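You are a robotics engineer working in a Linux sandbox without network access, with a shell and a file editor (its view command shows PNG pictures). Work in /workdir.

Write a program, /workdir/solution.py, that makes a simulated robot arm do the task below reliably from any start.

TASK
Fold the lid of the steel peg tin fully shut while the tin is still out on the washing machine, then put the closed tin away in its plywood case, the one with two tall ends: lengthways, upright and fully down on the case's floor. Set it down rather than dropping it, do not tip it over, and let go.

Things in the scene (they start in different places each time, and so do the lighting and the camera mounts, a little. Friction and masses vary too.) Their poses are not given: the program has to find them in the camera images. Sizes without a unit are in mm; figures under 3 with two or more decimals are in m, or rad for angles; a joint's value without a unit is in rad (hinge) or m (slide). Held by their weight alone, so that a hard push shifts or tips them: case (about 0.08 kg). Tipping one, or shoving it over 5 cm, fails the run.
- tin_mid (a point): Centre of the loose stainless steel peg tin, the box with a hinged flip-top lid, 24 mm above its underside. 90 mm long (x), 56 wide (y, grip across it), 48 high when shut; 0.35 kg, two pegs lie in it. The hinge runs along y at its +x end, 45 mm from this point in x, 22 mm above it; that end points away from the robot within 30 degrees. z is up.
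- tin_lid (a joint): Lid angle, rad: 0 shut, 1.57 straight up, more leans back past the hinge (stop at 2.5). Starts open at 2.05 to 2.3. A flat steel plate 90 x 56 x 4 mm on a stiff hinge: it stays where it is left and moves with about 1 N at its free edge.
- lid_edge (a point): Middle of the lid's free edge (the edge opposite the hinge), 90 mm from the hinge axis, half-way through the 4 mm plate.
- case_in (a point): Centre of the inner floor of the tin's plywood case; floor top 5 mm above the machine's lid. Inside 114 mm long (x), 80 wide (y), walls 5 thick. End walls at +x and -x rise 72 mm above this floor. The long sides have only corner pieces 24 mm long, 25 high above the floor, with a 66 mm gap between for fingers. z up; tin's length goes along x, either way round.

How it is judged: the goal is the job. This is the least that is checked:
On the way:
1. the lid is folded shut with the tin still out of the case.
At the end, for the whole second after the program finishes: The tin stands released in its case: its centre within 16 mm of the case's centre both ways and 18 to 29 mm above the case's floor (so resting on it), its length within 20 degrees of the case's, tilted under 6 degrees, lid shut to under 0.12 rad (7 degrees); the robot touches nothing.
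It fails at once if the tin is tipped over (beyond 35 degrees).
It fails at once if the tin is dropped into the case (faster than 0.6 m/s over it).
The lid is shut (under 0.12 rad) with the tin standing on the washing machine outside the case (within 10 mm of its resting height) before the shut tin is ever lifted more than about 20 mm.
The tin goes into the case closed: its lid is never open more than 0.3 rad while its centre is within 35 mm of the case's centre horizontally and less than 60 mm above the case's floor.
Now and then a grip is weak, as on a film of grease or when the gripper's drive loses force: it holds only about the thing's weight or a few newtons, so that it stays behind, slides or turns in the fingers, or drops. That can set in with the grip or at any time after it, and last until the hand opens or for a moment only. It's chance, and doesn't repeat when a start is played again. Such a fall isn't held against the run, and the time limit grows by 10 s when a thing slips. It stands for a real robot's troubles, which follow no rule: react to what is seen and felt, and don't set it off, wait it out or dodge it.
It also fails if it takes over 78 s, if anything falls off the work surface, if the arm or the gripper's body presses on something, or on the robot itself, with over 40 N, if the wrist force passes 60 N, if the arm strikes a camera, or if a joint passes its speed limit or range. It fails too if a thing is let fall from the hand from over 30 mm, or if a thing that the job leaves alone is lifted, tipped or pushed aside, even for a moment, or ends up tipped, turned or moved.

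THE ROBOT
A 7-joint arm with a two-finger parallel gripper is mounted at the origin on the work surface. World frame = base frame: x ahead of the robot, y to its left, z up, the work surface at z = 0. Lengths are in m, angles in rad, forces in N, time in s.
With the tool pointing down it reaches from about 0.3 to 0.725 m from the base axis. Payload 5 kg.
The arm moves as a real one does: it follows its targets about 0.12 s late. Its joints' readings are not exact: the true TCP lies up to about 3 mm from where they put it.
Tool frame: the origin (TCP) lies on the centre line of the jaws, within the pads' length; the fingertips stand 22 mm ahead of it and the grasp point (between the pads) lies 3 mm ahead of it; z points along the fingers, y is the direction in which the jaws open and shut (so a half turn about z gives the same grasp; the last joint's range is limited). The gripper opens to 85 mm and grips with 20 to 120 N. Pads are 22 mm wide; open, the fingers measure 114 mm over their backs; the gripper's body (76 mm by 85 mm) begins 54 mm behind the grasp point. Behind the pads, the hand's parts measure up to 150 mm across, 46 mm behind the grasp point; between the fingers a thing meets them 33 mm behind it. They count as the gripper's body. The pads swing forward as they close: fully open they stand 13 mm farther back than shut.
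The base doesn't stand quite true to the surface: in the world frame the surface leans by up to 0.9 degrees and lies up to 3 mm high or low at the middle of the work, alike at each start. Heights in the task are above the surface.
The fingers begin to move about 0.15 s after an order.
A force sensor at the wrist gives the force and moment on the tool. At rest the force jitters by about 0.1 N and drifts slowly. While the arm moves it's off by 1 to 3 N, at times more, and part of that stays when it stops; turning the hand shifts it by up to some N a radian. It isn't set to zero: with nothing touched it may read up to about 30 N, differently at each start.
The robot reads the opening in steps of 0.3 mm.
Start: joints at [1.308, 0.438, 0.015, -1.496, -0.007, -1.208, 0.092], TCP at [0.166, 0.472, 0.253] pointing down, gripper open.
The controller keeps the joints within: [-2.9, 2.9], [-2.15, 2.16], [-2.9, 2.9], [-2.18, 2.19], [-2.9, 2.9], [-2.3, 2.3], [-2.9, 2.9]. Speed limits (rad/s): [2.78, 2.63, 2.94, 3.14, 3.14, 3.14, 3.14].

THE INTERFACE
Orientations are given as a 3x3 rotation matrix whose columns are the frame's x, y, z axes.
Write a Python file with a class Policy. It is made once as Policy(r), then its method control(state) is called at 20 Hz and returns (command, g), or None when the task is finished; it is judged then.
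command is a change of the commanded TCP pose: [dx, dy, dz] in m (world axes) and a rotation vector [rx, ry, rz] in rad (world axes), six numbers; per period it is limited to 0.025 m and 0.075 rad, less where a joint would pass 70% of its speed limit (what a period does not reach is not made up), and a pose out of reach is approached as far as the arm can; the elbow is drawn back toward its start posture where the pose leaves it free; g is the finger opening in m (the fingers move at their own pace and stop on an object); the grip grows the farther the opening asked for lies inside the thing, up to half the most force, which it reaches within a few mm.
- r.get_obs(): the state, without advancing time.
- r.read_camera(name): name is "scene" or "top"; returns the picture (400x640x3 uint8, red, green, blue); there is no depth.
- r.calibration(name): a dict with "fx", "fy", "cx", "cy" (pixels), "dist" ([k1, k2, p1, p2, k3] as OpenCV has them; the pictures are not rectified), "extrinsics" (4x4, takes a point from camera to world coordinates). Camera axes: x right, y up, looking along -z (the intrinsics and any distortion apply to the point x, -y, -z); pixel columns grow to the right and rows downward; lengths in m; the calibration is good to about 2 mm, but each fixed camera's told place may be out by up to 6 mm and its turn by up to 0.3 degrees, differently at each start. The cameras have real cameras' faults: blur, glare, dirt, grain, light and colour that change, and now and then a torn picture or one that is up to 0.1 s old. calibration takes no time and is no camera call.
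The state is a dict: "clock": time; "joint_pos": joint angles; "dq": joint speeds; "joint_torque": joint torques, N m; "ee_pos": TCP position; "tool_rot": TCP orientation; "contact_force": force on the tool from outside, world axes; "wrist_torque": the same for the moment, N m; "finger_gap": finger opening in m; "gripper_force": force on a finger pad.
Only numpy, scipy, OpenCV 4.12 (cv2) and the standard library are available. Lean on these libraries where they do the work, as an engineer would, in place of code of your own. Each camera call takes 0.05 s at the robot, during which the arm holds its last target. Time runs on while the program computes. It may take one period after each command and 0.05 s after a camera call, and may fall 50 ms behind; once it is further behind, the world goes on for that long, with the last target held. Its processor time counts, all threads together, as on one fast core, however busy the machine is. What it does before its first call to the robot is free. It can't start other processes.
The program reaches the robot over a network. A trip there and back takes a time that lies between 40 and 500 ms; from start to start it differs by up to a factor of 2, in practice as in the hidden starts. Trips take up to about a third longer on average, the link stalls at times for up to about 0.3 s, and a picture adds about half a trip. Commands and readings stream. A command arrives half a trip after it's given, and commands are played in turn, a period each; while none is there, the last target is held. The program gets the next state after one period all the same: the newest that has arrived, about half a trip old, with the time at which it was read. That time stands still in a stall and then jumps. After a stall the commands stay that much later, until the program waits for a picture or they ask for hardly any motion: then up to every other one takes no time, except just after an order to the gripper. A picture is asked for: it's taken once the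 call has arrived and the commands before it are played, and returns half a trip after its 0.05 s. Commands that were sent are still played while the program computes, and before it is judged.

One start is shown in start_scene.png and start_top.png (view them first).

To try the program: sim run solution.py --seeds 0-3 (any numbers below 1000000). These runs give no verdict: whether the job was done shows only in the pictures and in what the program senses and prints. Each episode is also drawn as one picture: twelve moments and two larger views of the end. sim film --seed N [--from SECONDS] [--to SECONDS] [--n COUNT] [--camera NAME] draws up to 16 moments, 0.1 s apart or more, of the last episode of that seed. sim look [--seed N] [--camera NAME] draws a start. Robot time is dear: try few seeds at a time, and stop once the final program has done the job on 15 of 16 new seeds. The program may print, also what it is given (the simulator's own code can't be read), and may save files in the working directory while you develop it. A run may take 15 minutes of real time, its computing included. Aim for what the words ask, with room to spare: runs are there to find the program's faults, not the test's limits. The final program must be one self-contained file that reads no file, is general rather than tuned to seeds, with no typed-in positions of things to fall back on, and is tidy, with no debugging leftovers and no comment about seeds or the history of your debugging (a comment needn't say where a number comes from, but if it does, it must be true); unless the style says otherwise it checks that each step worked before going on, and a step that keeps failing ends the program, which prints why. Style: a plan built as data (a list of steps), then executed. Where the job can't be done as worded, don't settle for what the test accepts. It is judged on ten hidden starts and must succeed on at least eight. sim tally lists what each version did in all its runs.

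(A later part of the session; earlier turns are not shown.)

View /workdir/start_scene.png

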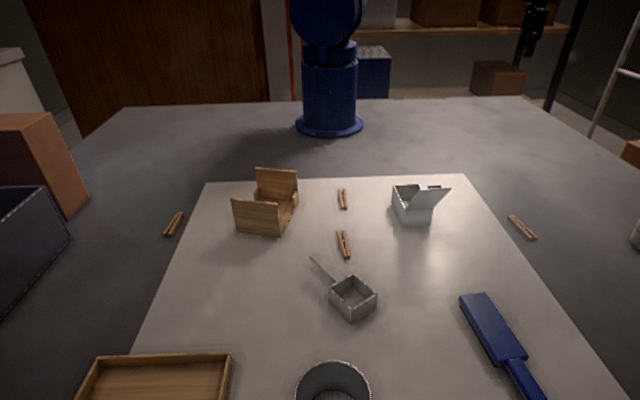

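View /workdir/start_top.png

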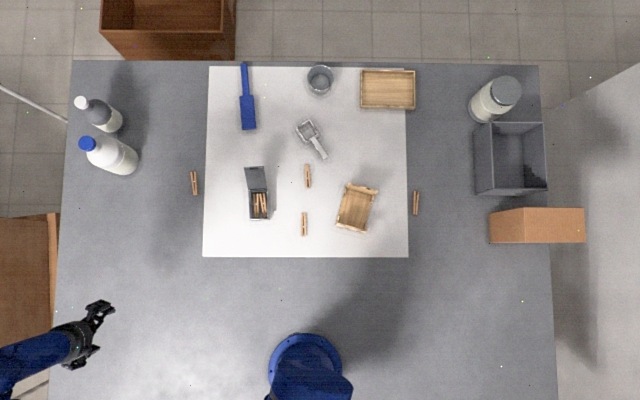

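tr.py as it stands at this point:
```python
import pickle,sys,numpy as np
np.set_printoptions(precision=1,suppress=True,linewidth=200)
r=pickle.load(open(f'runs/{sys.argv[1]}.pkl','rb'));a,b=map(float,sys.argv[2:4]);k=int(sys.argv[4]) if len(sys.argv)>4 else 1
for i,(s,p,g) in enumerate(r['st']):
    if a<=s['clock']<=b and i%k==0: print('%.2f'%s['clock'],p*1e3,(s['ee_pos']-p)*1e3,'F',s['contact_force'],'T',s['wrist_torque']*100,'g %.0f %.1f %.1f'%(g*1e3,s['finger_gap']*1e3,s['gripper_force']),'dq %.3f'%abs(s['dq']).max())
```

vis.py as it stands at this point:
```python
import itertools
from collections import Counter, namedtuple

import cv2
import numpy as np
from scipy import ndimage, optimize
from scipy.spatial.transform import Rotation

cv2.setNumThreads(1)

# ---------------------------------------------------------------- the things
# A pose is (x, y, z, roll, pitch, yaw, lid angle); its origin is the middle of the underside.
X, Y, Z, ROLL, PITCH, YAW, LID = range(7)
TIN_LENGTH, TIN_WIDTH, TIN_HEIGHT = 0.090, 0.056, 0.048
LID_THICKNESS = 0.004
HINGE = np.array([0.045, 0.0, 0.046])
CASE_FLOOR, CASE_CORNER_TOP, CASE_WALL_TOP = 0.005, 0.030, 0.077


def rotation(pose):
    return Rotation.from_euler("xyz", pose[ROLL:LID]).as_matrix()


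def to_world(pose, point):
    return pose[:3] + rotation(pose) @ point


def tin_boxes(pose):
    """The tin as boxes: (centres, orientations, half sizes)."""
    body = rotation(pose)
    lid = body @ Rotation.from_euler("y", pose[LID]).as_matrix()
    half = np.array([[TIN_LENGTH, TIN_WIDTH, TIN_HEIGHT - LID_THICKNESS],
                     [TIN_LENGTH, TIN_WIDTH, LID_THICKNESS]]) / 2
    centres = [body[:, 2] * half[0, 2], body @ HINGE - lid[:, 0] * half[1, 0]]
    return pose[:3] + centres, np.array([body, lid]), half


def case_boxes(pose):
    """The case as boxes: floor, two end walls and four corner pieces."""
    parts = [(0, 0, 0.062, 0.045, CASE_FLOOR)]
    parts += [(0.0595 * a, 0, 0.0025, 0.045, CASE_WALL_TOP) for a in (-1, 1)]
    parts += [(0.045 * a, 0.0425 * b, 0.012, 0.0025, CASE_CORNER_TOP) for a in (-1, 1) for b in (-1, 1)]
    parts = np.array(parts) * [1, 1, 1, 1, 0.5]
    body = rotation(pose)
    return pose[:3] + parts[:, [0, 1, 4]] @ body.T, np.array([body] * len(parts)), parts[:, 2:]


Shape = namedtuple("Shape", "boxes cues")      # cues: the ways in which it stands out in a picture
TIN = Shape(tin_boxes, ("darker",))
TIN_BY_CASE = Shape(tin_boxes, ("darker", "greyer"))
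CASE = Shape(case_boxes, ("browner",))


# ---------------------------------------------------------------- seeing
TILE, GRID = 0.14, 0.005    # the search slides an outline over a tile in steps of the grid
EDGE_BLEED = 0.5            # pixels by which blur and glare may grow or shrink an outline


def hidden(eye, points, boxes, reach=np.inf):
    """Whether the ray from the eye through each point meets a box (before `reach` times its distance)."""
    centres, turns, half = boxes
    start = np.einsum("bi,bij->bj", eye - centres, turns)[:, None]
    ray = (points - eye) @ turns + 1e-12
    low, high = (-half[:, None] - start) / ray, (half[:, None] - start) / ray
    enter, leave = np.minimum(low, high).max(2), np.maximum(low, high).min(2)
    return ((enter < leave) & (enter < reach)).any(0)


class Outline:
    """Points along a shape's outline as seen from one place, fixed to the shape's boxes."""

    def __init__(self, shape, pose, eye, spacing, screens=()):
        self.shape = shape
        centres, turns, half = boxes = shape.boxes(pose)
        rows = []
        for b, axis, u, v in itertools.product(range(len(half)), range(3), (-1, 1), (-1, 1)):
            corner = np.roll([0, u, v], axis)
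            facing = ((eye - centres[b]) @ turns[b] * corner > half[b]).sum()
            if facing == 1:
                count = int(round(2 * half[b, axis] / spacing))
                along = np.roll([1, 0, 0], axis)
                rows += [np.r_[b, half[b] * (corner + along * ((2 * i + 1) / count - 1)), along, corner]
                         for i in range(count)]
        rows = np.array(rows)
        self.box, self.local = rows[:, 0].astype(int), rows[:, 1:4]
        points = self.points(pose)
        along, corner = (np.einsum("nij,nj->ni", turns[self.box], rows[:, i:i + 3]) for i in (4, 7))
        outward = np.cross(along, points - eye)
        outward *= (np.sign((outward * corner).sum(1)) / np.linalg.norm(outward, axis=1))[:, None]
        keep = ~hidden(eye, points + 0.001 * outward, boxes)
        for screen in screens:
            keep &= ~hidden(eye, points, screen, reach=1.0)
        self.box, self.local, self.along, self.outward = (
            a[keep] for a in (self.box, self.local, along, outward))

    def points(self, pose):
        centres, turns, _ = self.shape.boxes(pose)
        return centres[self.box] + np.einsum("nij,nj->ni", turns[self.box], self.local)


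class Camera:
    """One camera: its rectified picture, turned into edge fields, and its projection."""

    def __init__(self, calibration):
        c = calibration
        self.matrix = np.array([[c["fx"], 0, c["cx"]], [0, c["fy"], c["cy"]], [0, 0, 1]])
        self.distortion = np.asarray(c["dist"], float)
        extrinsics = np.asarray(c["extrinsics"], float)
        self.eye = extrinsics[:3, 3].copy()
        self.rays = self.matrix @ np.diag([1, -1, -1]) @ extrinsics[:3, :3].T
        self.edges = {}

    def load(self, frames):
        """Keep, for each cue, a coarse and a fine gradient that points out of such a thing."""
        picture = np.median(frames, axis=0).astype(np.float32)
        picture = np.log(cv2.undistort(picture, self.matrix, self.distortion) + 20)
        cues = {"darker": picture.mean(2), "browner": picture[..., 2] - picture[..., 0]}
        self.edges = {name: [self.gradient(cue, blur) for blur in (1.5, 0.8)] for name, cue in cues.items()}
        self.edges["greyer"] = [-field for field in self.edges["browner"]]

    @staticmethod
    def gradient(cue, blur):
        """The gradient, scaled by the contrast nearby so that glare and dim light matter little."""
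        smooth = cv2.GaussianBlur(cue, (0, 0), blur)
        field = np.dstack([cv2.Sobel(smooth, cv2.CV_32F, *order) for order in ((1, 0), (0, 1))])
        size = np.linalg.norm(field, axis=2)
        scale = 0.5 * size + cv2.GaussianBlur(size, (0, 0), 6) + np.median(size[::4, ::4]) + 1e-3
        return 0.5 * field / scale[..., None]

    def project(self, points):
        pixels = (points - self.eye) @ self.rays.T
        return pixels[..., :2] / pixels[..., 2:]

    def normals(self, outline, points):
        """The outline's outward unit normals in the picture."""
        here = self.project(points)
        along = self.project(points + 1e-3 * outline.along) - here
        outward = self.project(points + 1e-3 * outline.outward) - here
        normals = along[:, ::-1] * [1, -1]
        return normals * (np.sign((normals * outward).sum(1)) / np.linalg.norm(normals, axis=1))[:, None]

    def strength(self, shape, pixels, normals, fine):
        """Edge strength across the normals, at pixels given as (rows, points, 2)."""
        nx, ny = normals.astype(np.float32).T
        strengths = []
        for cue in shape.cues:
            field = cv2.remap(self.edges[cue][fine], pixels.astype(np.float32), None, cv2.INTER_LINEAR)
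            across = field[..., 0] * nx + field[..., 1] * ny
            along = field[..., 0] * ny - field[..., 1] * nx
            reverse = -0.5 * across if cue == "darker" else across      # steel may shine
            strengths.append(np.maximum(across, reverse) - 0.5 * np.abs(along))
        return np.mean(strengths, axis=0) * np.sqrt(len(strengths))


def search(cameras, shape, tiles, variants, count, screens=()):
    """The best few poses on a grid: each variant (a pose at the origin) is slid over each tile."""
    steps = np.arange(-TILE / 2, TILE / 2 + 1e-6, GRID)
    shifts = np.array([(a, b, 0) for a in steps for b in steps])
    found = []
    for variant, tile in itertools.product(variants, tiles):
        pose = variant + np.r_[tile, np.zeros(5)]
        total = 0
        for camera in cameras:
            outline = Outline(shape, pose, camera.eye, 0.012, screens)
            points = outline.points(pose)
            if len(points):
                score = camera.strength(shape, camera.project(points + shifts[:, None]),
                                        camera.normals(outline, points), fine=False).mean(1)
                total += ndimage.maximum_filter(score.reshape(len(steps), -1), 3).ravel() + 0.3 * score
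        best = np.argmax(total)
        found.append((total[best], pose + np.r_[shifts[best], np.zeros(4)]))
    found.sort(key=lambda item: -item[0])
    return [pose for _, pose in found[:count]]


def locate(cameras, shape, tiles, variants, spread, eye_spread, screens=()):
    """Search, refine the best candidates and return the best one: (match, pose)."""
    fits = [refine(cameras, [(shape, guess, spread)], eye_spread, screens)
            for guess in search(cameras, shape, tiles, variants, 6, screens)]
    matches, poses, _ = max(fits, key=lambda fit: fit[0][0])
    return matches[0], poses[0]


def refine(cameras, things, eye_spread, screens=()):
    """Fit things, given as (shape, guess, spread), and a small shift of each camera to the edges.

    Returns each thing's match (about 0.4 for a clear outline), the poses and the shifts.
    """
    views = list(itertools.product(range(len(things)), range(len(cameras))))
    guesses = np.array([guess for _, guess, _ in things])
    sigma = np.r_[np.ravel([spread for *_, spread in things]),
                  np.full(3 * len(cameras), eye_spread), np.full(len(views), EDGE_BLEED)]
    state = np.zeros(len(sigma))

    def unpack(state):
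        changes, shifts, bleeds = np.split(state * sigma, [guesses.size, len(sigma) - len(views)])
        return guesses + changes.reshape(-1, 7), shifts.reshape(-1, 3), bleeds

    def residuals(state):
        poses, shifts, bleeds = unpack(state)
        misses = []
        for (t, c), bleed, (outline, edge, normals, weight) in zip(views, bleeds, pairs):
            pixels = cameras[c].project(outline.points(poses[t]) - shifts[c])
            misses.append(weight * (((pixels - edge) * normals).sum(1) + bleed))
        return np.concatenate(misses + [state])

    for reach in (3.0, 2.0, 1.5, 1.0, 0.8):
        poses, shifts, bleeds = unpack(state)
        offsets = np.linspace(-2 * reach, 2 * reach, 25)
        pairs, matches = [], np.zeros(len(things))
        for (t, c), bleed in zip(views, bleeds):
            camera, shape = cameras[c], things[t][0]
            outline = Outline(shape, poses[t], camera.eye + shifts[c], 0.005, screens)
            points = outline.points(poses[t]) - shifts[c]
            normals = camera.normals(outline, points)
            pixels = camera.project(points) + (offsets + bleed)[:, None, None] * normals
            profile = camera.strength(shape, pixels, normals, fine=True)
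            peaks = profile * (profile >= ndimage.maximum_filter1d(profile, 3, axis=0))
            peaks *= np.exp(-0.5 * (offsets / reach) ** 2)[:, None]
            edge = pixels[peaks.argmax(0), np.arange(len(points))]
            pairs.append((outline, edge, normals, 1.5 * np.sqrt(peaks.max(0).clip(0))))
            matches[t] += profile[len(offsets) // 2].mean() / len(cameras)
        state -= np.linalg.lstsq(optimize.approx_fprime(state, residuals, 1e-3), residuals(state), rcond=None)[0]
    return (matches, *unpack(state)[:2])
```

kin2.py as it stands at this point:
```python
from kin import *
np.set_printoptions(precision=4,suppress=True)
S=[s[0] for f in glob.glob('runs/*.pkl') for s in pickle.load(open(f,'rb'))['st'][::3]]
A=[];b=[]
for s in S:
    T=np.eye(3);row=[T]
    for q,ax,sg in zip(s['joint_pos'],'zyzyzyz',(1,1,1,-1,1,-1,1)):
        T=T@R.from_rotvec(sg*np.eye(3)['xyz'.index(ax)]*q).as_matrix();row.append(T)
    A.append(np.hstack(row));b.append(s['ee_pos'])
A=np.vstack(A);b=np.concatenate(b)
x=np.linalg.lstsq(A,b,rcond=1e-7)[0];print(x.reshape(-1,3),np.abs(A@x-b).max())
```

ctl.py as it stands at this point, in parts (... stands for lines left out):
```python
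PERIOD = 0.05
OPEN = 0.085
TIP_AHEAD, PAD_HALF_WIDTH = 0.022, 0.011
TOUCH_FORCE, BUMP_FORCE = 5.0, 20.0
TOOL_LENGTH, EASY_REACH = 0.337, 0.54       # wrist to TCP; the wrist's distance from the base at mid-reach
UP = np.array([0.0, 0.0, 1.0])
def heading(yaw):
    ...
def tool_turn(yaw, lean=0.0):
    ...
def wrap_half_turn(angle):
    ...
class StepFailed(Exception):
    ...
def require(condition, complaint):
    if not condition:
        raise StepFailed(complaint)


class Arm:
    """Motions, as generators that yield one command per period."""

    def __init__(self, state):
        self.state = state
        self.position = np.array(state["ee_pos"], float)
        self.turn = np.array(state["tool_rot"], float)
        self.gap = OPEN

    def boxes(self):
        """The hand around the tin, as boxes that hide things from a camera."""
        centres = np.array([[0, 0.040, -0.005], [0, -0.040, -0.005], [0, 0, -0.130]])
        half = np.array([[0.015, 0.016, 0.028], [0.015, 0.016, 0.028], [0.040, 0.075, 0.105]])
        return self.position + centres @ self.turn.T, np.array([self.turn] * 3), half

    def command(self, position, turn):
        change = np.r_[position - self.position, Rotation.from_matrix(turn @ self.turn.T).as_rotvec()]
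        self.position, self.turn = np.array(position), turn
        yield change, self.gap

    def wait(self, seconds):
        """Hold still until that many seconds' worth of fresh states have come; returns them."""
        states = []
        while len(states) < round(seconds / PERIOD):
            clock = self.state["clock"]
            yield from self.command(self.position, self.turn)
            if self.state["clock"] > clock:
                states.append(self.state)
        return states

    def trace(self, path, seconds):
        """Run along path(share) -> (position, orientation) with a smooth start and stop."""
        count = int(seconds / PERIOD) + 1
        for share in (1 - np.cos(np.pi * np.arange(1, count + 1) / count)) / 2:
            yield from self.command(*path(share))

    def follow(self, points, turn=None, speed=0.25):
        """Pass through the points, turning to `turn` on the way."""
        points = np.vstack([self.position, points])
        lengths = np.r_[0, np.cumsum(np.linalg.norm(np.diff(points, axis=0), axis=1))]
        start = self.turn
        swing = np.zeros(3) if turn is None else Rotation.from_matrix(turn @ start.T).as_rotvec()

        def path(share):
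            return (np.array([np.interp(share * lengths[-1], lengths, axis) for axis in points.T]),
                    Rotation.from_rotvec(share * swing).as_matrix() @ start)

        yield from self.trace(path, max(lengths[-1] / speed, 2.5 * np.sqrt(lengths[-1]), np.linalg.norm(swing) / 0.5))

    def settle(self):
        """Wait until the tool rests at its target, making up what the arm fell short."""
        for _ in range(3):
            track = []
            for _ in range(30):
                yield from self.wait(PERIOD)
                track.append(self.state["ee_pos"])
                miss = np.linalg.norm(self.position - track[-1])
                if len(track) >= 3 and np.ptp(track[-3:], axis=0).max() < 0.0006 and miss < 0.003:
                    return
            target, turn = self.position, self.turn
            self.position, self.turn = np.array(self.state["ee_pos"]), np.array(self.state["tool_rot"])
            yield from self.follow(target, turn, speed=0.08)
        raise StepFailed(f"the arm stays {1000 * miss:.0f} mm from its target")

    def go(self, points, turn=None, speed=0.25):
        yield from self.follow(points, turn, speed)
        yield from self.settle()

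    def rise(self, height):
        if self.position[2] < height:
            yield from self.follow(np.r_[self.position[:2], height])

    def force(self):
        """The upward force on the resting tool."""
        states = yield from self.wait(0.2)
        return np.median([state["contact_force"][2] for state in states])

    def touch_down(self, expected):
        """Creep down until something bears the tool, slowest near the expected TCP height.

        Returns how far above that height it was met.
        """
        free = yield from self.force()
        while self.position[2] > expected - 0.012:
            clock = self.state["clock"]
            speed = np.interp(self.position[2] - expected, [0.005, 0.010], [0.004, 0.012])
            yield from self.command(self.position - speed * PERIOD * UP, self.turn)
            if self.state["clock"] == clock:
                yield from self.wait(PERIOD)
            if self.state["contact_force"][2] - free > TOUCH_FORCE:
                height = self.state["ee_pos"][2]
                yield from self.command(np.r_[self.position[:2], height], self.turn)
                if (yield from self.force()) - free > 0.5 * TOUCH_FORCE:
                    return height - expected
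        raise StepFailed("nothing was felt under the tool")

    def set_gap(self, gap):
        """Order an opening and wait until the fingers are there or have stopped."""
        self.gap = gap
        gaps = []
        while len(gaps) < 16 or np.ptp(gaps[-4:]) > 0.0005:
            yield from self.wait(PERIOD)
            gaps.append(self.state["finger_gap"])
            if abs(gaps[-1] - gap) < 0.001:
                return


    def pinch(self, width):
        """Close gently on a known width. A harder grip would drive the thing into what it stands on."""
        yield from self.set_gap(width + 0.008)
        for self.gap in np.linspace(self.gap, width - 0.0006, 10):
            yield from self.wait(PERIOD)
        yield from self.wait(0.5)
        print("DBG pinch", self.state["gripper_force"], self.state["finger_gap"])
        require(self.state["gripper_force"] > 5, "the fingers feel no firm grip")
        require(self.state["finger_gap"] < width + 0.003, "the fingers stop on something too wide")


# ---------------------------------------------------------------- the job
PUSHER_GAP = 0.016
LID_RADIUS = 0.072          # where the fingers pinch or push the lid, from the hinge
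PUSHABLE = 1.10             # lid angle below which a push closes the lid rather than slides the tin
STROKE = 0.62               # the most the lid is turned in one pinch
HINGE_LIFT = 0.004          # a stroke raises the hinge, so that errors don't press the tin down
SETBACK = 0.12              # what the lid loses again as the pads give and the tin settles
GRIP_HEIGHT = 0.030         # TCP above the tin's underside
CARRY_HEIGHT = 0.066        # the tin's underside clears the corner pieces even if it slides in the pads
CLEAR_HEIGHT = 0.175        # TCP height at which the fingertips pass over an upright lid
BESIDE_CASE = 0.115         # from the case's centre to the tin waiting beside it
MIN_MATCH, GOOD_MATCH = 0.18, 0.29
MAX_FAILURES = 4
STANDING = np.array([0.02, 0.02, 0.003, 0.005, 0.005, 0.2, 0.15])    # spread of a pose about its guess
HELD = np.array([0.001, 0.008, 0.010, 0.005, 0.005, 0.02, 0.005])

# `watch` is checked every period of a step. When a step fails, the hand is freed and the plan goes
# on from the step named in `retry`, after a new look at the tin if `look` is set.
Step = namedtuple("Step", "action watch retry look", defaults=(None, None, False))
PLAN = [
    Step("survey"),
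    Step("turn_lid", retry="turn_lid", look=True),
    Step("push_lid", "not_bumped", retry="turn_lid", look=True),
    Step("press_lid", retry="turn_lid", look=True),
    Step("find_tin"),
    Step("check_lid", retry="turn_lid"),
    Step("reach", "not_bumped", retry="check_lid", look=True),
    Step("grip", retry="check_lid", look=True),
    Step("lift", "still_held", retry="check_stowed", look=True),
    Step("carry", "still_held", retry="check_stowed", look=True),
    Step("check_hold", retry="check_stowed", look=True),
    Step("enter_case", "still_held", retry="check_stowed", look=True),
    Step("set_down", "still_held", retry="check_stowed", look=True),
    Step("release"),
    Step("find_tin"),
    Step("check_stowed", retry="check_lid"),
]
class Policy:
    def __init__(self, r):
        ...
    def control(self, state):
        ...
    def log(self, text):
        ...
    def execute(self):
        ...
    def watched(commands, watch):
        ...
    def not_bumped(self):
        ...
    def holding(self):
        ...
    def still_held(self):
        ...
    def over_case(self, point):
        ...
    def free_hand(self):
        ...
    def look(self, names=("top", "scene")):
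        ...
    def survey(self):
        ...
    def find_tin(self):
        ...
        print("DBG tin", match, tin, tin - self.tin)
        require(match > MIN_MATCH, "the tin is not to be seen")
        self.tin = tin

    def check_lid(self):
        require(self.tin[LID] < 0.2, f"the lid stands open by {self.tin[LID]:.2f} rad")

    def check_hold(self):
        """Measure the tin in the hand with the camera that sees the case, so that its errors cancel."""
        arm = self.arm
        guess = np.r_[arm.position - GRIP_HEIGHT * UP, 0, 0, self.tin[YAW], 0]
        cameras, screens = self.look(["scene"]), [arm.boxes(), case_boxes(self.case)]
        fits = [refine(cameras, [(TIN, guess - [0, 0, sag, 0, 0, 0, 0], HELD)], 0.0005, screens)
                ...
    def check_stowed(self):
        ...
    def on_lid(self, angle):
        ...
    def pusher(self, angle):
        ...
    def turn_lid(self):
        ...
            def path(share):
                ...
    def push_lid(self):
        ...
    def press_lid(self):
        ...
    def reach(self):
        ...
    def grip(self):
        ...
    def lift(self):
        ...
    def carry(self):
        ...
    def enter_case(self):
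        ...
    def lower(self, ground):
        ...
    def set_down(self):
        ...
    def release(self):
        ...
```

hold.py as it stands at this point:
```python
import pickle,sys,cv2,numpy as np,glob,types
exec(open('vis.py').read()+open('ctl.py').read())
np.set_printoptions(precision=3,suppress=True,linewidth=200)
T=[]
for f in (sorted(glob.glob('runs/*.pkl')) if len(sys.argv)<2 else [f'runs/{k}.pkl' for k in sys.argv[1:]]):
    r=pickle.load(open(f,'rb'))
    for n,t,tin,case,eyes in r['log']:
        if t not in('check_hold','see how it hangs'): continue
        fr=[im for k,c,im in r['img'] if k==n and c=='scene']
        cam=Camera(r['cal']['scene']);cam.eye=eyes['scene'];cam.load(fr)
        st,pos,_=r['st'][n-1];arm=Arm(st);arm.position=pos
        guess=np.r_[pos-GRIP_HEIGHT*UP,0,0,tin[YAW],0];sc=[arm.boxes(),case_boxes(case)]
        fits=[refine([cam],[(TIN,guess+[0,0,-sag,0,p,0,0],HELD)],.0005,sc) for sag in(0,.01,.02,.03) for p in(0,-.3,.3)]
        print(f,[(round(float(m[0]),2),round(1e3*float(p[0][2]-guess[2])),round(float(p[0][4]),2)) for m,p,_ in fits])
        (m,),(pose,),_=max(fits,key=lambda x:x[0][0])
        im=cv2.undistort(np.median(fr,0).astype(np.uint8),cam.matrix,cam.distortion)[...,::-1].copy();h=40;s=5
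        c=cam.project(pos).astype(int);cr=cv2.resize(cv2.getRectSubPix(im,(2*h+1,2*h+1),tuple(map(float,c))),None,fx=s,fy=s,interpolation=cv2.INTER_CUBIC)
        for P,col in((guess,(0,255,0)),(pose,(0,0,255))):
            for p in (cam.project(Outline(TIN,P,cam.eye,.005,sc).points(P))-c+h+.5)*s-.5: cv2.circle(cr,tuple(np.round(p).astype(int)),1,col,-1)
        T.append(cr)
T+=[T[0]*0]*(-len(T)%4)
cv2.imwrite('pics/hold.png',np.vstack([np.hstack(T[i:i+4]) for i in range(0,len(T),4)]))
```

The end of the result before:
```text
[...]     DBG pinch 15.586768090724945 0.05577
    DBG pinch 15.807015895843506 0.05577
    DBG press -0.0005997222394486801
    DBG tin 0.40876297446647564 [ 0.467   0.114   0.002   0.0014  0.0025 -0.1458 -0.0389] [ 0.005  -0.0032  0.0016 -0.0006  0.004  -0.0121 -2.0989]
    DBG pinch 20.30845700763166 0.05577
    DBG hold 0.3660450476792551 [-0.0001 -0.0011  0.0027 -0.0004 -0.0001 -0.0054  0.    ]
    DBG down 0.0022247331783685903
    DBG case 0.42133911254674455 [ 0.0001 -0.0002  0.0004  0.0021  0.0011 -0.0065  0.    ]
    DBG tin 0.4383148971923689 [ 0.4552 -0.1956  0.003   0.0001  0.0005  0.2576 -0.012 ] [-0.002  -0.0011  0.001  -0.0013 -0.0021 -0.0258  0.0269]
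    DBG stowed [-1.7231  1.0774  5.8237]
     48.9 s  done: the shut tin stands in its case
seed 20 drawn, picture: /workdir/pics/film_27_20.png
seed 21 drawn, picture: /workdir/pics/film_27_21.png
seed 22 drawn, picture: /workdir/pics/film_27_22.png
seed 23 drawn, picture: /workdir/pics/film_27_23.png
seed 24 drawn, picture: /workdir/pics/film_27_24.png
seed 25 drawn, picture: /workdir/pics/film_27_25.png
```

```bash
cd /workdir; python3 hold.py 3599014 3876195 3871713 3779571 3773316 3627947 3621853 3920315 | cut -c1-150
cat > extra.py <<'E'
    _n = 0; _done = False
    def log(s, t):
        s.rec['log'].append((len(s.rec['st']), t, None if s.tin is None else s.tin.copy(), None if s.case is None else s.case.copy(), {n: c.eye.copy() for n, c in s.cameras.items()})); _Base.log(s, t)
        if not t.startswith('DBG'): s._step, s._n = t, 0
    _c = control
    def control(s, st):
        c = s._c(st); s._n += 1
        what, at, dur = {3876195: ('lift', 4, 99), 3871713: ('carry', 22, 99), 3779571: ('enter_case', 17, 99), 3773316: ('enter_case', 12, 99), 3627947: ('set_down', 10, 99)}[s.key]
        if c is not None and not s._done and s._step == what and s._n >= at:
            s._inj = True
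            return c[0], 0.0575
        if getattr(s, '_inj', False): s._done = True
        return c
E
cat vis.py ctl.py dbg.py extra.py > dev.py; sim run dev.py --seeds 20,21,23 | grep -E "seed|peaks|key|DBG [^sp]|DBG stowed|fail|done|giving|while|Error|Trace"
```

View /workdir/pics/hold.png

```text
runs/3599014.pkl [(0.32, -9, 0.0), (0.2, -11, -0.3), (0.26, 3, 0.3), (0.31, -10, -0.0), (0.2, -12, -0.3), (0.26, 3, 0.3), (0.32, -10, -0.0), (0.27, -2
runs/3876195.pkl [(0.36, 0, -0.0), (0.28, -14, -0.3), (0.26, 9, 0.3), (0.36, -1, -0.0), (0.28, -14, -0.3), (0.26, 9, 0.3), (0.36, -1, -0.0), (0.28, -1
runs/3871713.pkl [(0.47, 2, -0.0), (0.44, -11, -0.3), (0.42, 13, 0.3), (0.47, 2, -0.0), (0.44, -12, -0.3), (0.3, 11, 0.3), (0.38, 1, -0.0), (0.44, -12
runs/3779571.pkl [(0.45, 5, -0.0), (0.41, -9, -0.3), (0.41, 16, 0.3), (0.45, 4, -0.0), (0.41, -9, -0.3), (0.15, 1, 0.3), (0.19, -11, -0.0), (0.41, -10
runs/3773316.pkl [(0.38, -1, 0.0), (0.37, -15, -0.3), (0.37, 10, 0.3), (0.38, -2, -0.0), (0.37, -15, -0.3), (0.11, -10, 0.3), (0.17, -15, 0.0), (0.37,
runs/3627947.pkl [(0.36, 3, 0.0), (0.34, -11, -0.3), (0.37, 14, 0.3), (0.37, 3, -0.0), (0.34, -12, -0.3), (0.14, -4, 0.3), (0.18, -18, 0.0), (0.34, -1
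runs/3621853.pkl [(0.29, 5, -0.0), (0.24, -9, -0.3), (0.21, 15, 0.3), (0.2, 3, -0.0), (0.22, -11, -0.3), (0.06, -5, 0.3), (0.09, -19, -0.0), (0.23, -1
runs/3920315.pkl [(0.49, 8, 0.0), (0.47, -6, -0.3), (0.18, 4, 0.3), (0.42, 7, -0.0), (0.47, -6, -0.3), (0.15, -4, 0.3), (0.18, -17, 0.0), (0.47, -6, -
seed 20: ran (61.49 s, 6.15 s of it while the program computed)
  peaks (forces smoothed over 0.04 s; joint_speed as a share of its limit): {'wrist_N': 17.63, 'joint_speed': 0.38}
    key 3876195
    DBG [0.4168 0.5003] [ 0.4929 -0.2065 -0.0025  0.0037 -0.0018 -0.01    2.1323] [ 0.4726  0.1532  0.0006 -0.0005 -0.0005  0.4948  0.    ]
    DBG tin 0.3931466127463773 [ 0.496  -0.2088 -0.0006  0.      0.0023 -0.0095 -0.0428] [ 0.0031 -0.0023  0.0024 -0.0037  0.004   0.0005 -2.1751]
     37.3 s  lift failed: the tin has left the fingers
    DBG tin 0.3926443549721199 [ 0.4921 -0.2121 -0.0003 -0.0007  0.0026 -0.0225 -0.0442] [-0.0003 -0.0043  0.0002 -0.0007  0.0003 -0.013  -0.0013]
    DBG stowed [-156.2415 -330.7359   -1.0631]
     39.9 s  check_stowed failed: the tin is not in the middle of the case
    DBG hold 0.36669964802761873 [ 0.0001 -0.0047 -0.0008  0.0002 -0.     -0.0034 -0.    ]
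    DBG down 0.0034507959986538467
    DBG case 0.4343682961764209 [-0.0013  0.0006 -0.0003  0.0007 -0.0023 -0.0077 -0.    ]
    DBG tin 0.3936504730095688 [ 0.4715  0.1547  0.0074  0.0001 -0.0014  0.4726 -0.0437] [-0.0007 -0.0032  0.0078  0.0008 -0.004  -0.0222  0.0005]
    DBG stowed [0.5867 0.6986 7.1249]
     58.4 s  done: the shut tin stands in its case
seed 21: ran (77.94 s, 7.96 s of it while the program computed)
  peaks (forces smoothed over 0.04 s; joint_speed as a share of its limit): {'wrist_N': 45.0, 'joint_speed': 0.4}
    key 3871713
    DBG [0.4477 0.4943] [ 0.513   0.1708  0.0026  0.0029 -0.0003 -0.4144  2.2153] [ 0.5094 -0.1298 -0.0032  0.006   0.0002 -0.3988 -0.    ]
    DBG tin 0.44393230027801917 [ 0.5163  0.1652  0.0032  0.0012  0.0004 -0.3737  0.0036] [ 0.0033 -0.0056  0.0018 -0.0016  0.0007  0.0407 -2.2118]
     39.2 s  carry failed: the tin has left the fingers
    DBG case 0.45047014200042945 [ 0.0023  0.0003  0.0015 -0.0015  0.001   0.0102  0.    ]
    DBG tin 0.3220063941235538 [ 0.5464 -0.0456  0.0018  0.0011  0.0012 -0.6824  0.0298] [-0.006  -0.0302 -0.0014 -0.0001  0.0008 -0.2837  0.0263]
    DBG stowed [ 0.3524 90.8586  3.1223]
     42.1 s  check_stowed failed: the tin is not in the middle of the case
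     48.3 s  grip failed: the fingers stop on something too wide
    DBG case 0.44914066376537365 [ 0.0002  0.0001  0.0003 -0.0008 -0.0009  0.0025 -0.    ]
    DBG tin 0.3458648851098749 [ 0.5472 -0.0449  0.0018  0.0013  0.001  -0.7006  0.0315] [ 0.0008  0.0007 -0.0001  0.0001 -0.0002 -0.0182  0.0016]
     57.5 s  grip failed: the fingers stop on something too wide
    DBG case 0.45395365364990337 [ 0.     -0.0001 -0.      0.      0.0003  0.0001  0.    ]
    DBG tin 0.34172201597548457 [ 0.5483 -0.044   0.0011  0.0009  0.0012 -0.7135  0.0382] [ 0.0011  0.0009 -0.0007 -0.0003  0.0002 -0.0129  0.0068]
     66.7 s  grip failed: the fingers stop on something too wide
    DBG case 0.45705106459413214 [-0.      0.0002 -0.0001  0.0009 -0.0001 -0.0005 -0.    ]
    DBG tin 0.3275057781432992 [ 0.5493 -0.0437  0.0016  0.0009  0.0015 -0.7224  0.0377] [ 0.001   0.0003  0.0005 -0.0001  0.0003 -0.0089 -0.0005]
     76.1 s  grip failed: the fingers stop on something too wide
     76.6 s  giving up: grip keeps failing (the fingers stop on something too wide)
seed 23: ran (48.65 s, 6.03 s of it while the program computed)
  peaks (forces smoothed over 0.04 s; joint_speed as a share of its limit): {'wrist_N': 19.89, 'joint_speed': 0.41}
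    key 3779571
    DBG [0.4207 0.4808] [ 0.5038  0.1701  0.0017  0.0027  0.0002 -0.3954  2.164 ] [ 0.5088 -0.143  -0.0036  0.0031 -0.0004 -0.2862 -0.    ]
    DBG tin 0.36558515095074584 [ 0.5041  0.1646  0.0001  0.0002 -0.0001 -0.3744  0.0291] [ 0.0003 -0.0055 -0.0013 -0.0025 -0.0003  0.0211 -2.135 ]
    DBG hold 0.44853602782372504 [ 0.0001 -0.0023  0.005  -0.0001  0.0001 -0.0004  0.    ]
     42.9 s  enter_case failed: the tin has left the fingers
    DBG case 0.41866209563090373 [-0.0005 -0.0129  0.002   0.0004  0.002   0.1308  0.    ]
    DBG tin 0.4167842933435964 [ 0.4987 -0.1617  0.0053  0.0014 -0.0001 -0.0514 -0.0426] [-0.01   -0.0229  0.0053  0.0012  0.      0.2349 -0.0717]
    DBG stowed [-8.665  -7.1472  6.9144]
     45.5 s  done: the shut tin stands in its case
seed 20 drawn, picture: /workdir/pics/film_30_20.png
seed 21 drawn, picture: /workdir/pics/film_30_21.png
seed 23 drawn, picture: /workdir/pics/film_30_23.png
```

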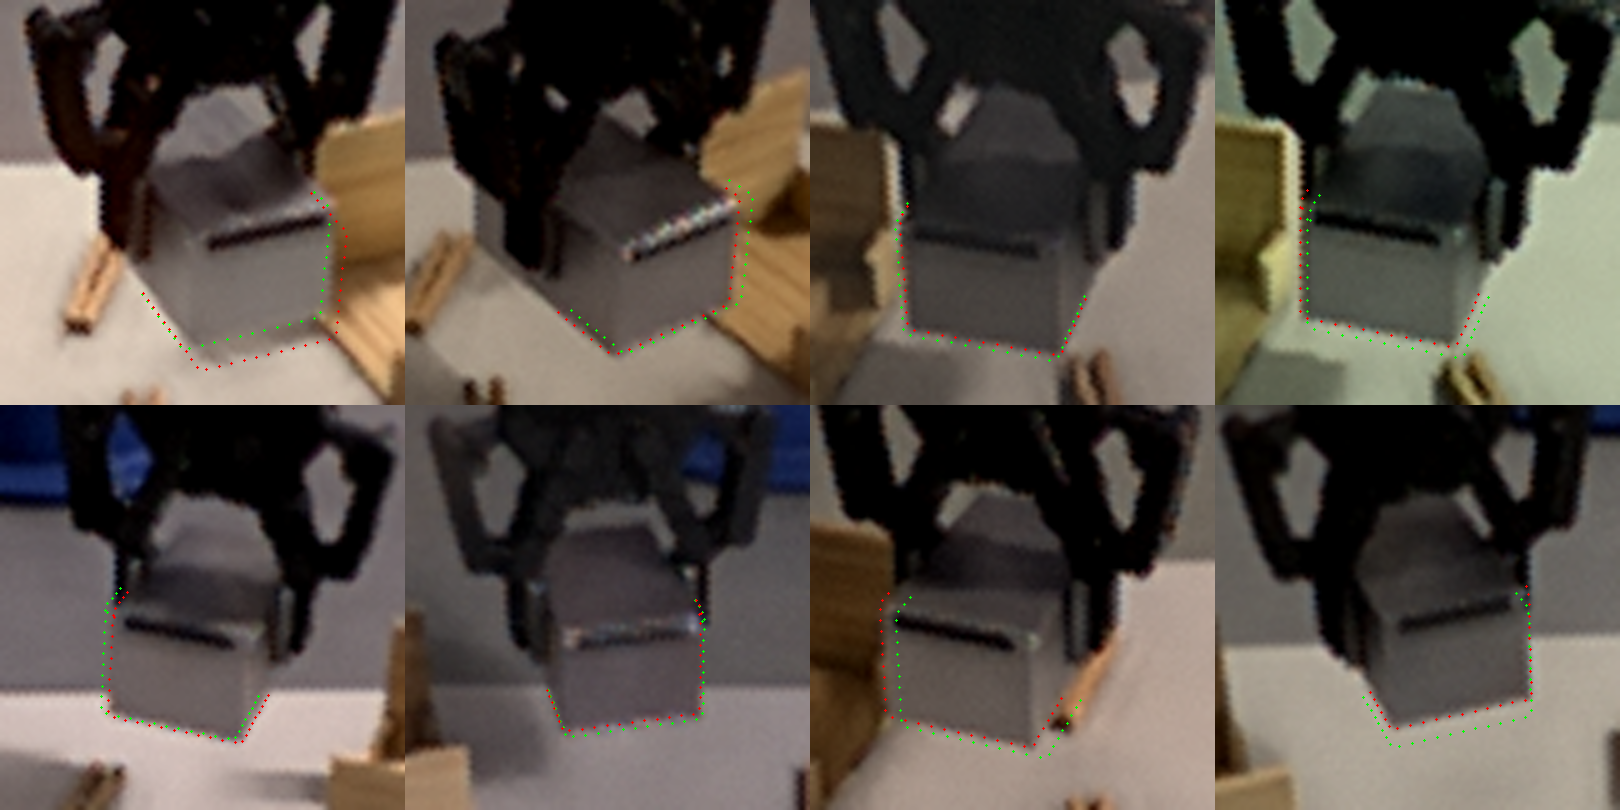

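```bash
cd /workdir; sim film --seed 21 --from 38.6 --to 41 --n 8; sim film --seed 21 --from 45.5 --to 49 --n 8; python3 tr.py 3871713 46 49 2; python3 - <<'E'
import pickle,cv2,numpy as np
r=pickle.load(open('/workdir/runs/3871713.pkl','rb'))
I=r['img'];print([(k,n) for k,n,_ in I][::3])
a=np.median([x[2] for x in I[12:15]],0).astype(np.uint8)[140:260,260:380,::-1];b=np.median([x[2] for x in I[15:18]],0).astype(np.uint8)[160:280,240:360,::-1]
cv2.imwrite('/workdir/pics/z.png',cv2.resize(np.hstack([a,b]),None,fx=6,fy=6,interpolation=cv2.INTER_CUBIC))
E
```

View /workdir/pics/z.png

View /workdir/pics/film_30_21.png

```text
picture: /workdir/pics/part_3_21.png
picture: /workdir/pics/part_4_21.png
46.08 [546.4 -45.7  79.9] [ 1.5  1.7 24. ] F [-5.   2.9 -0.4] T [-6.6 -8.5 13.6] g 85 84.9 0.0 dq 0.238
46.17 [546.4 -45.7  67.7] [ 0.1  1.1 23.4] F [-4.8  2.9 -0.5] T [-5.8 -9.2 12.3] g 85 84.9 0.0 dq 0.262
46.27 [546.4 -45.7  56.1] [-0.2  0.5 22.4] F [-5.5  2.5 -0.9] T [-7.3 -9.8 14.1] g 85 84.9 0.0 dq 0.267
46.38 [546.4 -45.7  46.1] [-0.1  0.2 20.2] F [-4.4  3.4 -0.3] T [ -5.6 -11.1  14.7] g 85 84.9 0.0 dq 0.253
46.48 [546.4 -45.7  38.4] [-0.2  0.2 16.6] F [-5.5  2.3 -1.3] T [ -5.4 -11.1  13. ] g 85 84.9 0.0 dq 0.222
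46.58 [546.4 -45.7  33.5] [-0.3  0.3 11.6] F [-4.4  1.9 -0.4] T [-6.9 -9.8 14.7] g 85 84.9 0.0 dq 0.178
46.67 [546.4 -45.7  31.8] [-0.4  0.3  6. ] F [-4.5  2.5 -0.3] T [ -5.2 -10.4  14.9] g 85 84.9 0.0 dq 0.120
46.77 [546.4 -45.7  31.8] [-0.4  0.2  1.6] F [-4.8  2.3 -0.2] T [-5.3 -8.7 14.7] g 85 84.9 0.0 dq 0.060
46.88 [546.4 -45.7  31.8] [-0.2  0.3  0.3] F [-4.7  2.3 -0.3] T [-5.7 -8.4 12.8] g 85 84.9 0.0 dq 0.014
46.98 [546.4 -45.7  31.8] [0.  0.3 0.2] F [-4.6  2.2 -0.2] T [ -4.3 -10.4  13. ] g 64 84.9 0.0 dq 0.008
47.08 [546.4 -45.7  31.8] [0.  0.3 0.1] F [-4.5  2.4 -0.3] T [-6.  -8.8 14.1] g 64 84.9 0.0 dq 0.008
47.17 [546.4 -45.7  31.8] [-0.1  0.3 -0. ] F [-4.5  2.5 -0.3] T [ -6.5 -11.1  13.6] g 64 82.7 0.0 dq 0.008
47.27 [546.4 -45.7  31.8] [-0.2  0.3 -0.1] F [-4.4  2.3 -0.4] T [ -6.6 -10.1  14.6] g 64 69.2 0.0 dq 0.007
47.38 [546.4 -45.7  31.8] [-0.3  0.2 -0.2] F [-4.8  1.9 -0.2] T [-9.3 -4.6 15. ] g 64 64.1 0.1 dq 0.006
47.48 [546.4 -45.7  31.8] [-0.4  0.2 -0.4] F [-4.8  2.3 -0. ] T [-9.2 -7.5 14.6] g 62 64.1 0.1 dq 0.006
47.58 [546.4 -45.7  31.8] [-0.4  0.3 -0.4] F [-4.5  2.2 -0. ] T [-9.4 -7.2 14.5] g 60 64.1 0.1 dq 0.005
47.67 [546.4 -45.7  31.8] [-0.4  0.3 -0.5] F [-5.1  2.9  5.8] T [ 2.1 -2.2 18.4] g 58 62.3 7.4 dq 0.006
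47.77 [546.4 -45.7  31.8] [-0.3  0.2 -0.4] F [-7.2  3.5 19.8] T [28.6 33.8 24.8] g 56 60.9 30.8 dq 0.009
47.88 [546.4 -45.7  31.8] [-0.3  0.  -0.3] F [-10.1   5.5  35.3] T [66.4 91.1 29.4] g 55 60.1 55.4 dq 0.005
47.98 [546.4 -45.7  31.8] [-0.2  0.1 -0.4] F [-11.1   6.   36.5] T [ 68.8 113.3  30. ] g 55 60.1 55.4 dq 0.024
48.08 [546.4 -45.7  31.8] [-0.2  0.1 -0.4] F [-12.8   6.2  38.6] T [ 67.7 141.9  27. ] g 55 60.1 55.4 dq 0.005
48.17 [546.4 -45.7  31.8] [-0.1  0.  -0.4] F [-12.7   5.9  39.2] T [ 64.4 147.5  30.9] g 55 60.1 55.5 dq 0.005
48.27 [546.4 -45.7  31.8] [-0.1 -0.  -0.5] F [-13.6   6.2  40.6] T [ 65.7 157.4  28.3] g 55 60.1 55.6 dq 0.005
48.38 [546.4 -45.7  31.8] [-0.1 -0.  -0.5] F [-14.1   6.   42. ] T [ 62.2 170.2  28.2] g 85 60.1 55.6 dq 0.007
48.48 [546.4 -45.7  31.8] [-0.  -0.1 -0.4] F [-14.    6.   42.7] T [ 66.2 164.9  30.1] g 85 60.1 55.7 dq 0.005
48.58 [546.4 -45.7  31.8] [ 0.  -0.1 -0.6] F [-5.1  0.5  4.9] T [-43.3   1.3  11.5] g 85 62.3 5.4 dq 0.028
48.67 [546.4 -45.7  31.8] [-1.   0.3 -1.2] F [-4.2  2.3 -0.5] T [-7.1 -8.9 14.4] g 85 76.1 0.0 dq 0.016
48.77 [546.4 -45.7  31.8] [-1.2  0.5 -1.4] F [-4.8  2.3 -0.8] T [-6.4 -7.  14.7] g 85 84.9 0.0 dq 0.028
48.88 [546.4 -45.7  35.7] [-0.7  0.5 -5.3] F [-4.6  2.2 -0.4] T [-5.3 -9.9 14.9] g 85 84.9 0.0 dq 0.003
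48.98 [546.4 -45.7  46.9] [ -0.    0.2 -15.4] F [-4.7  2.5 -0.8] T [-6.2 -8.2 13. ] g 85 84.9 0.0 dq 0.041
[(1, 'top'), (1, 'scene'), (520, 'top'), (520, 'scene'), (708, 'top'), (708, 'scene'), (858, 'top'), (858, 'scene'), (1007, 'top'), (1007, 'scene'), (1156, 'top'), (1156, 'scene')]
```

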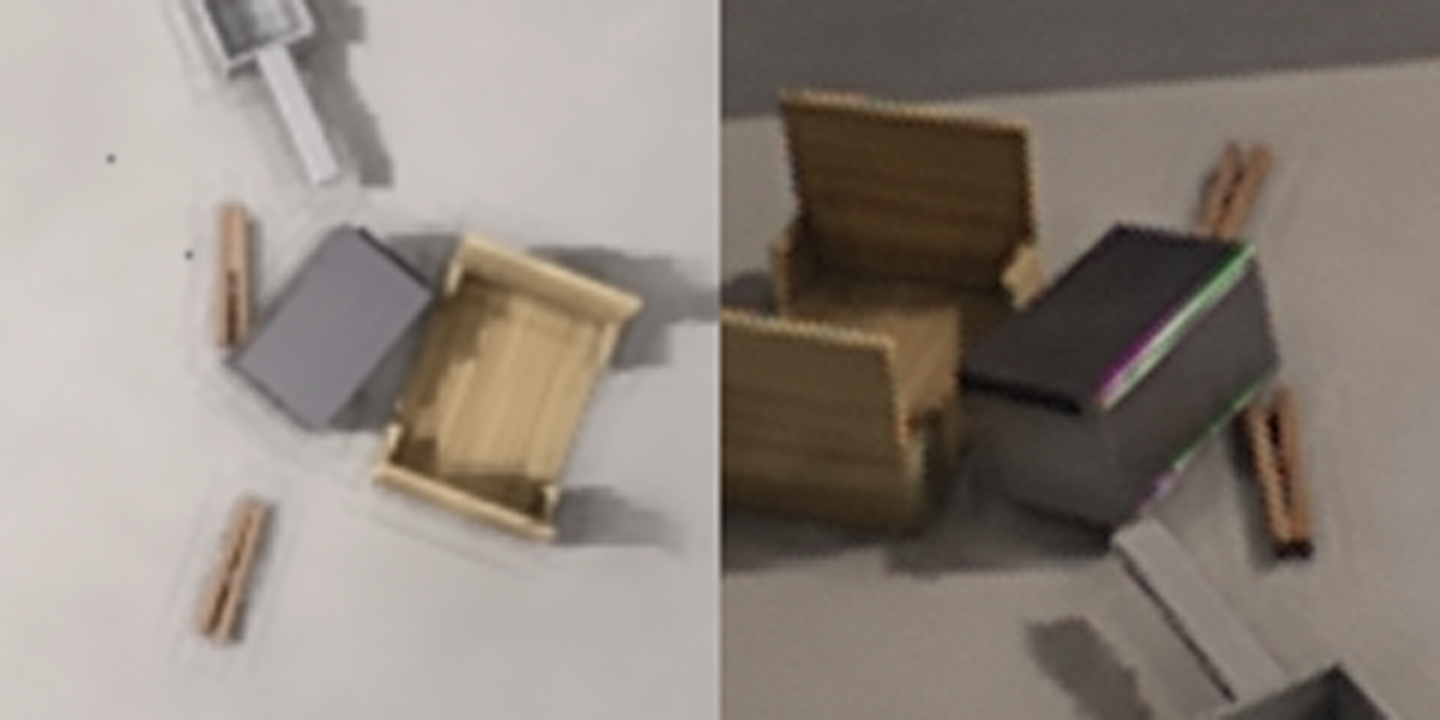

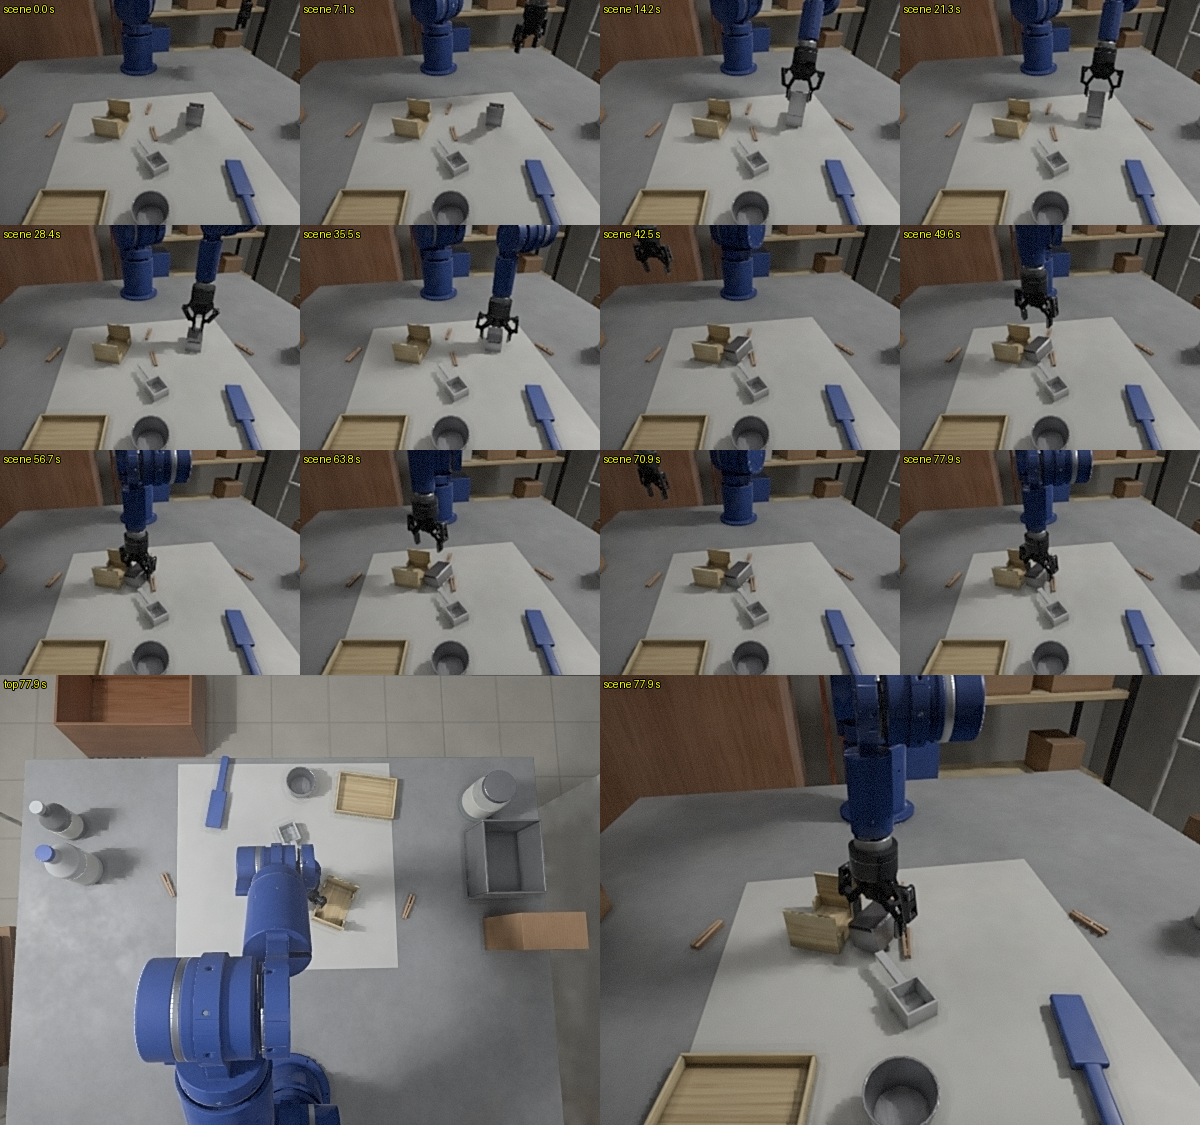

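```bash
cd /workdir; python3 - <<'E'
s=open('vis.py').read()
a=s.index("        rows = []\n");b=s.index("        outward = np.cross")
s=s[:a]+'''        seen_from = np.einsum("bi,bij->bj", eye - centres, turns)
        facing = (seen_from[:, None] * EDGE_CORNER > half[:, None]).sum(2)
        box, edge = np.nonzero(facing == 1)         # edges between a near face and a far one
        counts = np.rint(2 * (half[box] * EDGE_ALONG[edge]).sum(1) / spacing).astype(int)
        place = np.concatenate([(2 * np.arange(n) + 1) / n - 1 for n in counts if n])
        self.box, edge = np.repeat(box, counts), np.repeat(edge, counts)
        self.local = half[self.box] * (EDGE_CORNER[edge] + place[:, None] * EDGE_ALONG[edge])
        points = self.points(pose)
        along, corner = (np.einsum("nij,nj->ni", turns[self.box], a[edge]) for a in (EDGE_ALONG, EDGE_CORNER))
'''+s[b:]
s=s.replace('''grow or shrink an outline
''','''grow or shrink an outline
# The twelve edges of a box: the middle of each, in half sizes, and its direction.
EDGE_CORNER = np.array([np.roll([0, u, v], axis) for axis in range(3) for u in (-1, 1) for v in (-1, 1)])
EDGE_ALONG = 1 - np.abs(EDGE_CORNER)
''')
open('vis.py','w').write(s)
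E
cat > hold2.py <<'E'
import pickle,sys,cv2,numpy as np,glob
exec(open('vis.py').read()+open('ctl.py').read())
np.set_printoptions(precision=1,suppress=True,linewidth=200)
def bar(pose): return to_world(pose,HINGE)[None],rotation(pose)[None],np.array([[.003,.024,.003]])
BAR=Shape(bar,("darker",))
for f in sorted(glob.glob('runs/*.pkl')):
    r=pickle.load(open(f,'rb'))
    for n,t,tin,case,eyes in r['log']:
        if t not in('check_hold','see how it hangs'): continue
        fr=[im for k,c,im in r['img'] if k==n and c=='scene']
        cam=Camera(r['cal']['scene']);cam.eye=eyes['scene'];cam.load(fr)
        st,pos,_=r['st'][n-1];arm=Arm(st);arm.position=pos
        guess=np.r_[pos-.03*UP,0,0,tin[YAW],0];sc=[arm.boxes(),case_boxes(case)]
        print(f,end=' ')
        for S in(TIN,TIN_BY_CASE,BAR):
            fits=[refine([cam],[(S,guess+[0,0,-sag,0,0,0,0],HELD)],.0005,sc) for sag in(-.02,-.01,0,.01,.02,.03)]
            (m,),(pose,),_=max(fits,key=lambda x:x[0][0]);print('| %.2f'%m,(pose-guess)[1:3]*1e3,'(%.2f'%fits[2][0][0],(fits[2][1][0]-guess)[1:3]*1e3,')',end=' ')
        print()
E
python3 hold2.py
```

```text
runs/3599014.pkl | 0.32 [ 6.6 -9.9] (0.32 [ 6.6 -9.4] ) | 0.39 [3.4 2.3] (0.39 [3.5 1.6] ) | 0.49 [ 1.7 -1.6] (0.49 [ 1.8 -1.5] ) 
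runs/3621853.pkl | 0.30 [-5.5  4.8] (0.29 [-5.3  4.6] ) | 0.38 [-4.6  7.7] (0.38 [-5.3  4.8] ) | 0.46 [-3.9  0.5] (0.46 [-3.9  0.5] ) 
runs/3627947.pkl | 0.37 [-1.1  2.7] (0.36 [-1.  3.] ) | 0.18 [0.5 6.6] (0.18 [0.5 6.2] ) | 0.34 [-0.7 -5.3] (0.34 [-0.5 -5.1] ) 
runs/3728962.pkl | 0.39 [-2.3  4.2] (0.39 [-2.3  4.2] ) | 0.26 [-1.2  5.2] (0.26 [-1.2  4.9] ) | 0.39 [-1.2  1.5] (0.39 [-1.2  1.5] ) 
runs/3749025.pkl | 0.32 [-0.1  2.6] (0.30 [-0.1  2.3] ) | 0.16 [ 1.7 -1.1] (0.14 [ 1.9 -0.2] ) | 0.42 [ 1.6 -3.8] (0.41 [ 1.4 -3.6] ) 
runs/3773316.pkl | 0.38 [ 3. -2.] (0.38 [ 2.6 -1.1] ) | 0.18 [ 4.6 -4. ] (0.13 [ 3.6 -0.9] ) | 0.43 [ 2.1 -4.2] (0.43 [ 1.9 -4.1] ) 
runs/3779571.pkl | 0.45 [-2.3  5. ] (0.45 [-2.4  4.7] ) | 0.38 [-1.7  5.8] (0.37 [-1.8  3.3] ) | 0.42 [-5.1  2.4] (0.42 [-5.1  2.4] ) 
runs/3872531.pkl | 0.46 [-2.9 -0.4] (0.46 [-2.9 -0.2] ) | 0.42 [-2.3 -0.6] (0.42 [-2.4 -0.3] ) | 0.43 [-2.7 -2.7] (0.43 [-2.7 -2.6] ) 
runs/3876195.pkl | 0.37 [-4.7 -0.8] (0.36 [-4.5 -1.6] ) | 0.38 [-3.  -0.7] (0.38 [-3.  -0.7] ) | 0.44 [-3.7 -7.3] (0.43 [-3.2 -6.9] ) 
runs/3920315.pkl | 0.50 [0.3 8.6] (0.49 [0.3 8.2] ) | 0.40 [ 1.9 12.3] (0.39 [ 1.9 10.9] ) | 0.38 [-0.2  5.4] (0.38 [-0.2  5.4] )
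```

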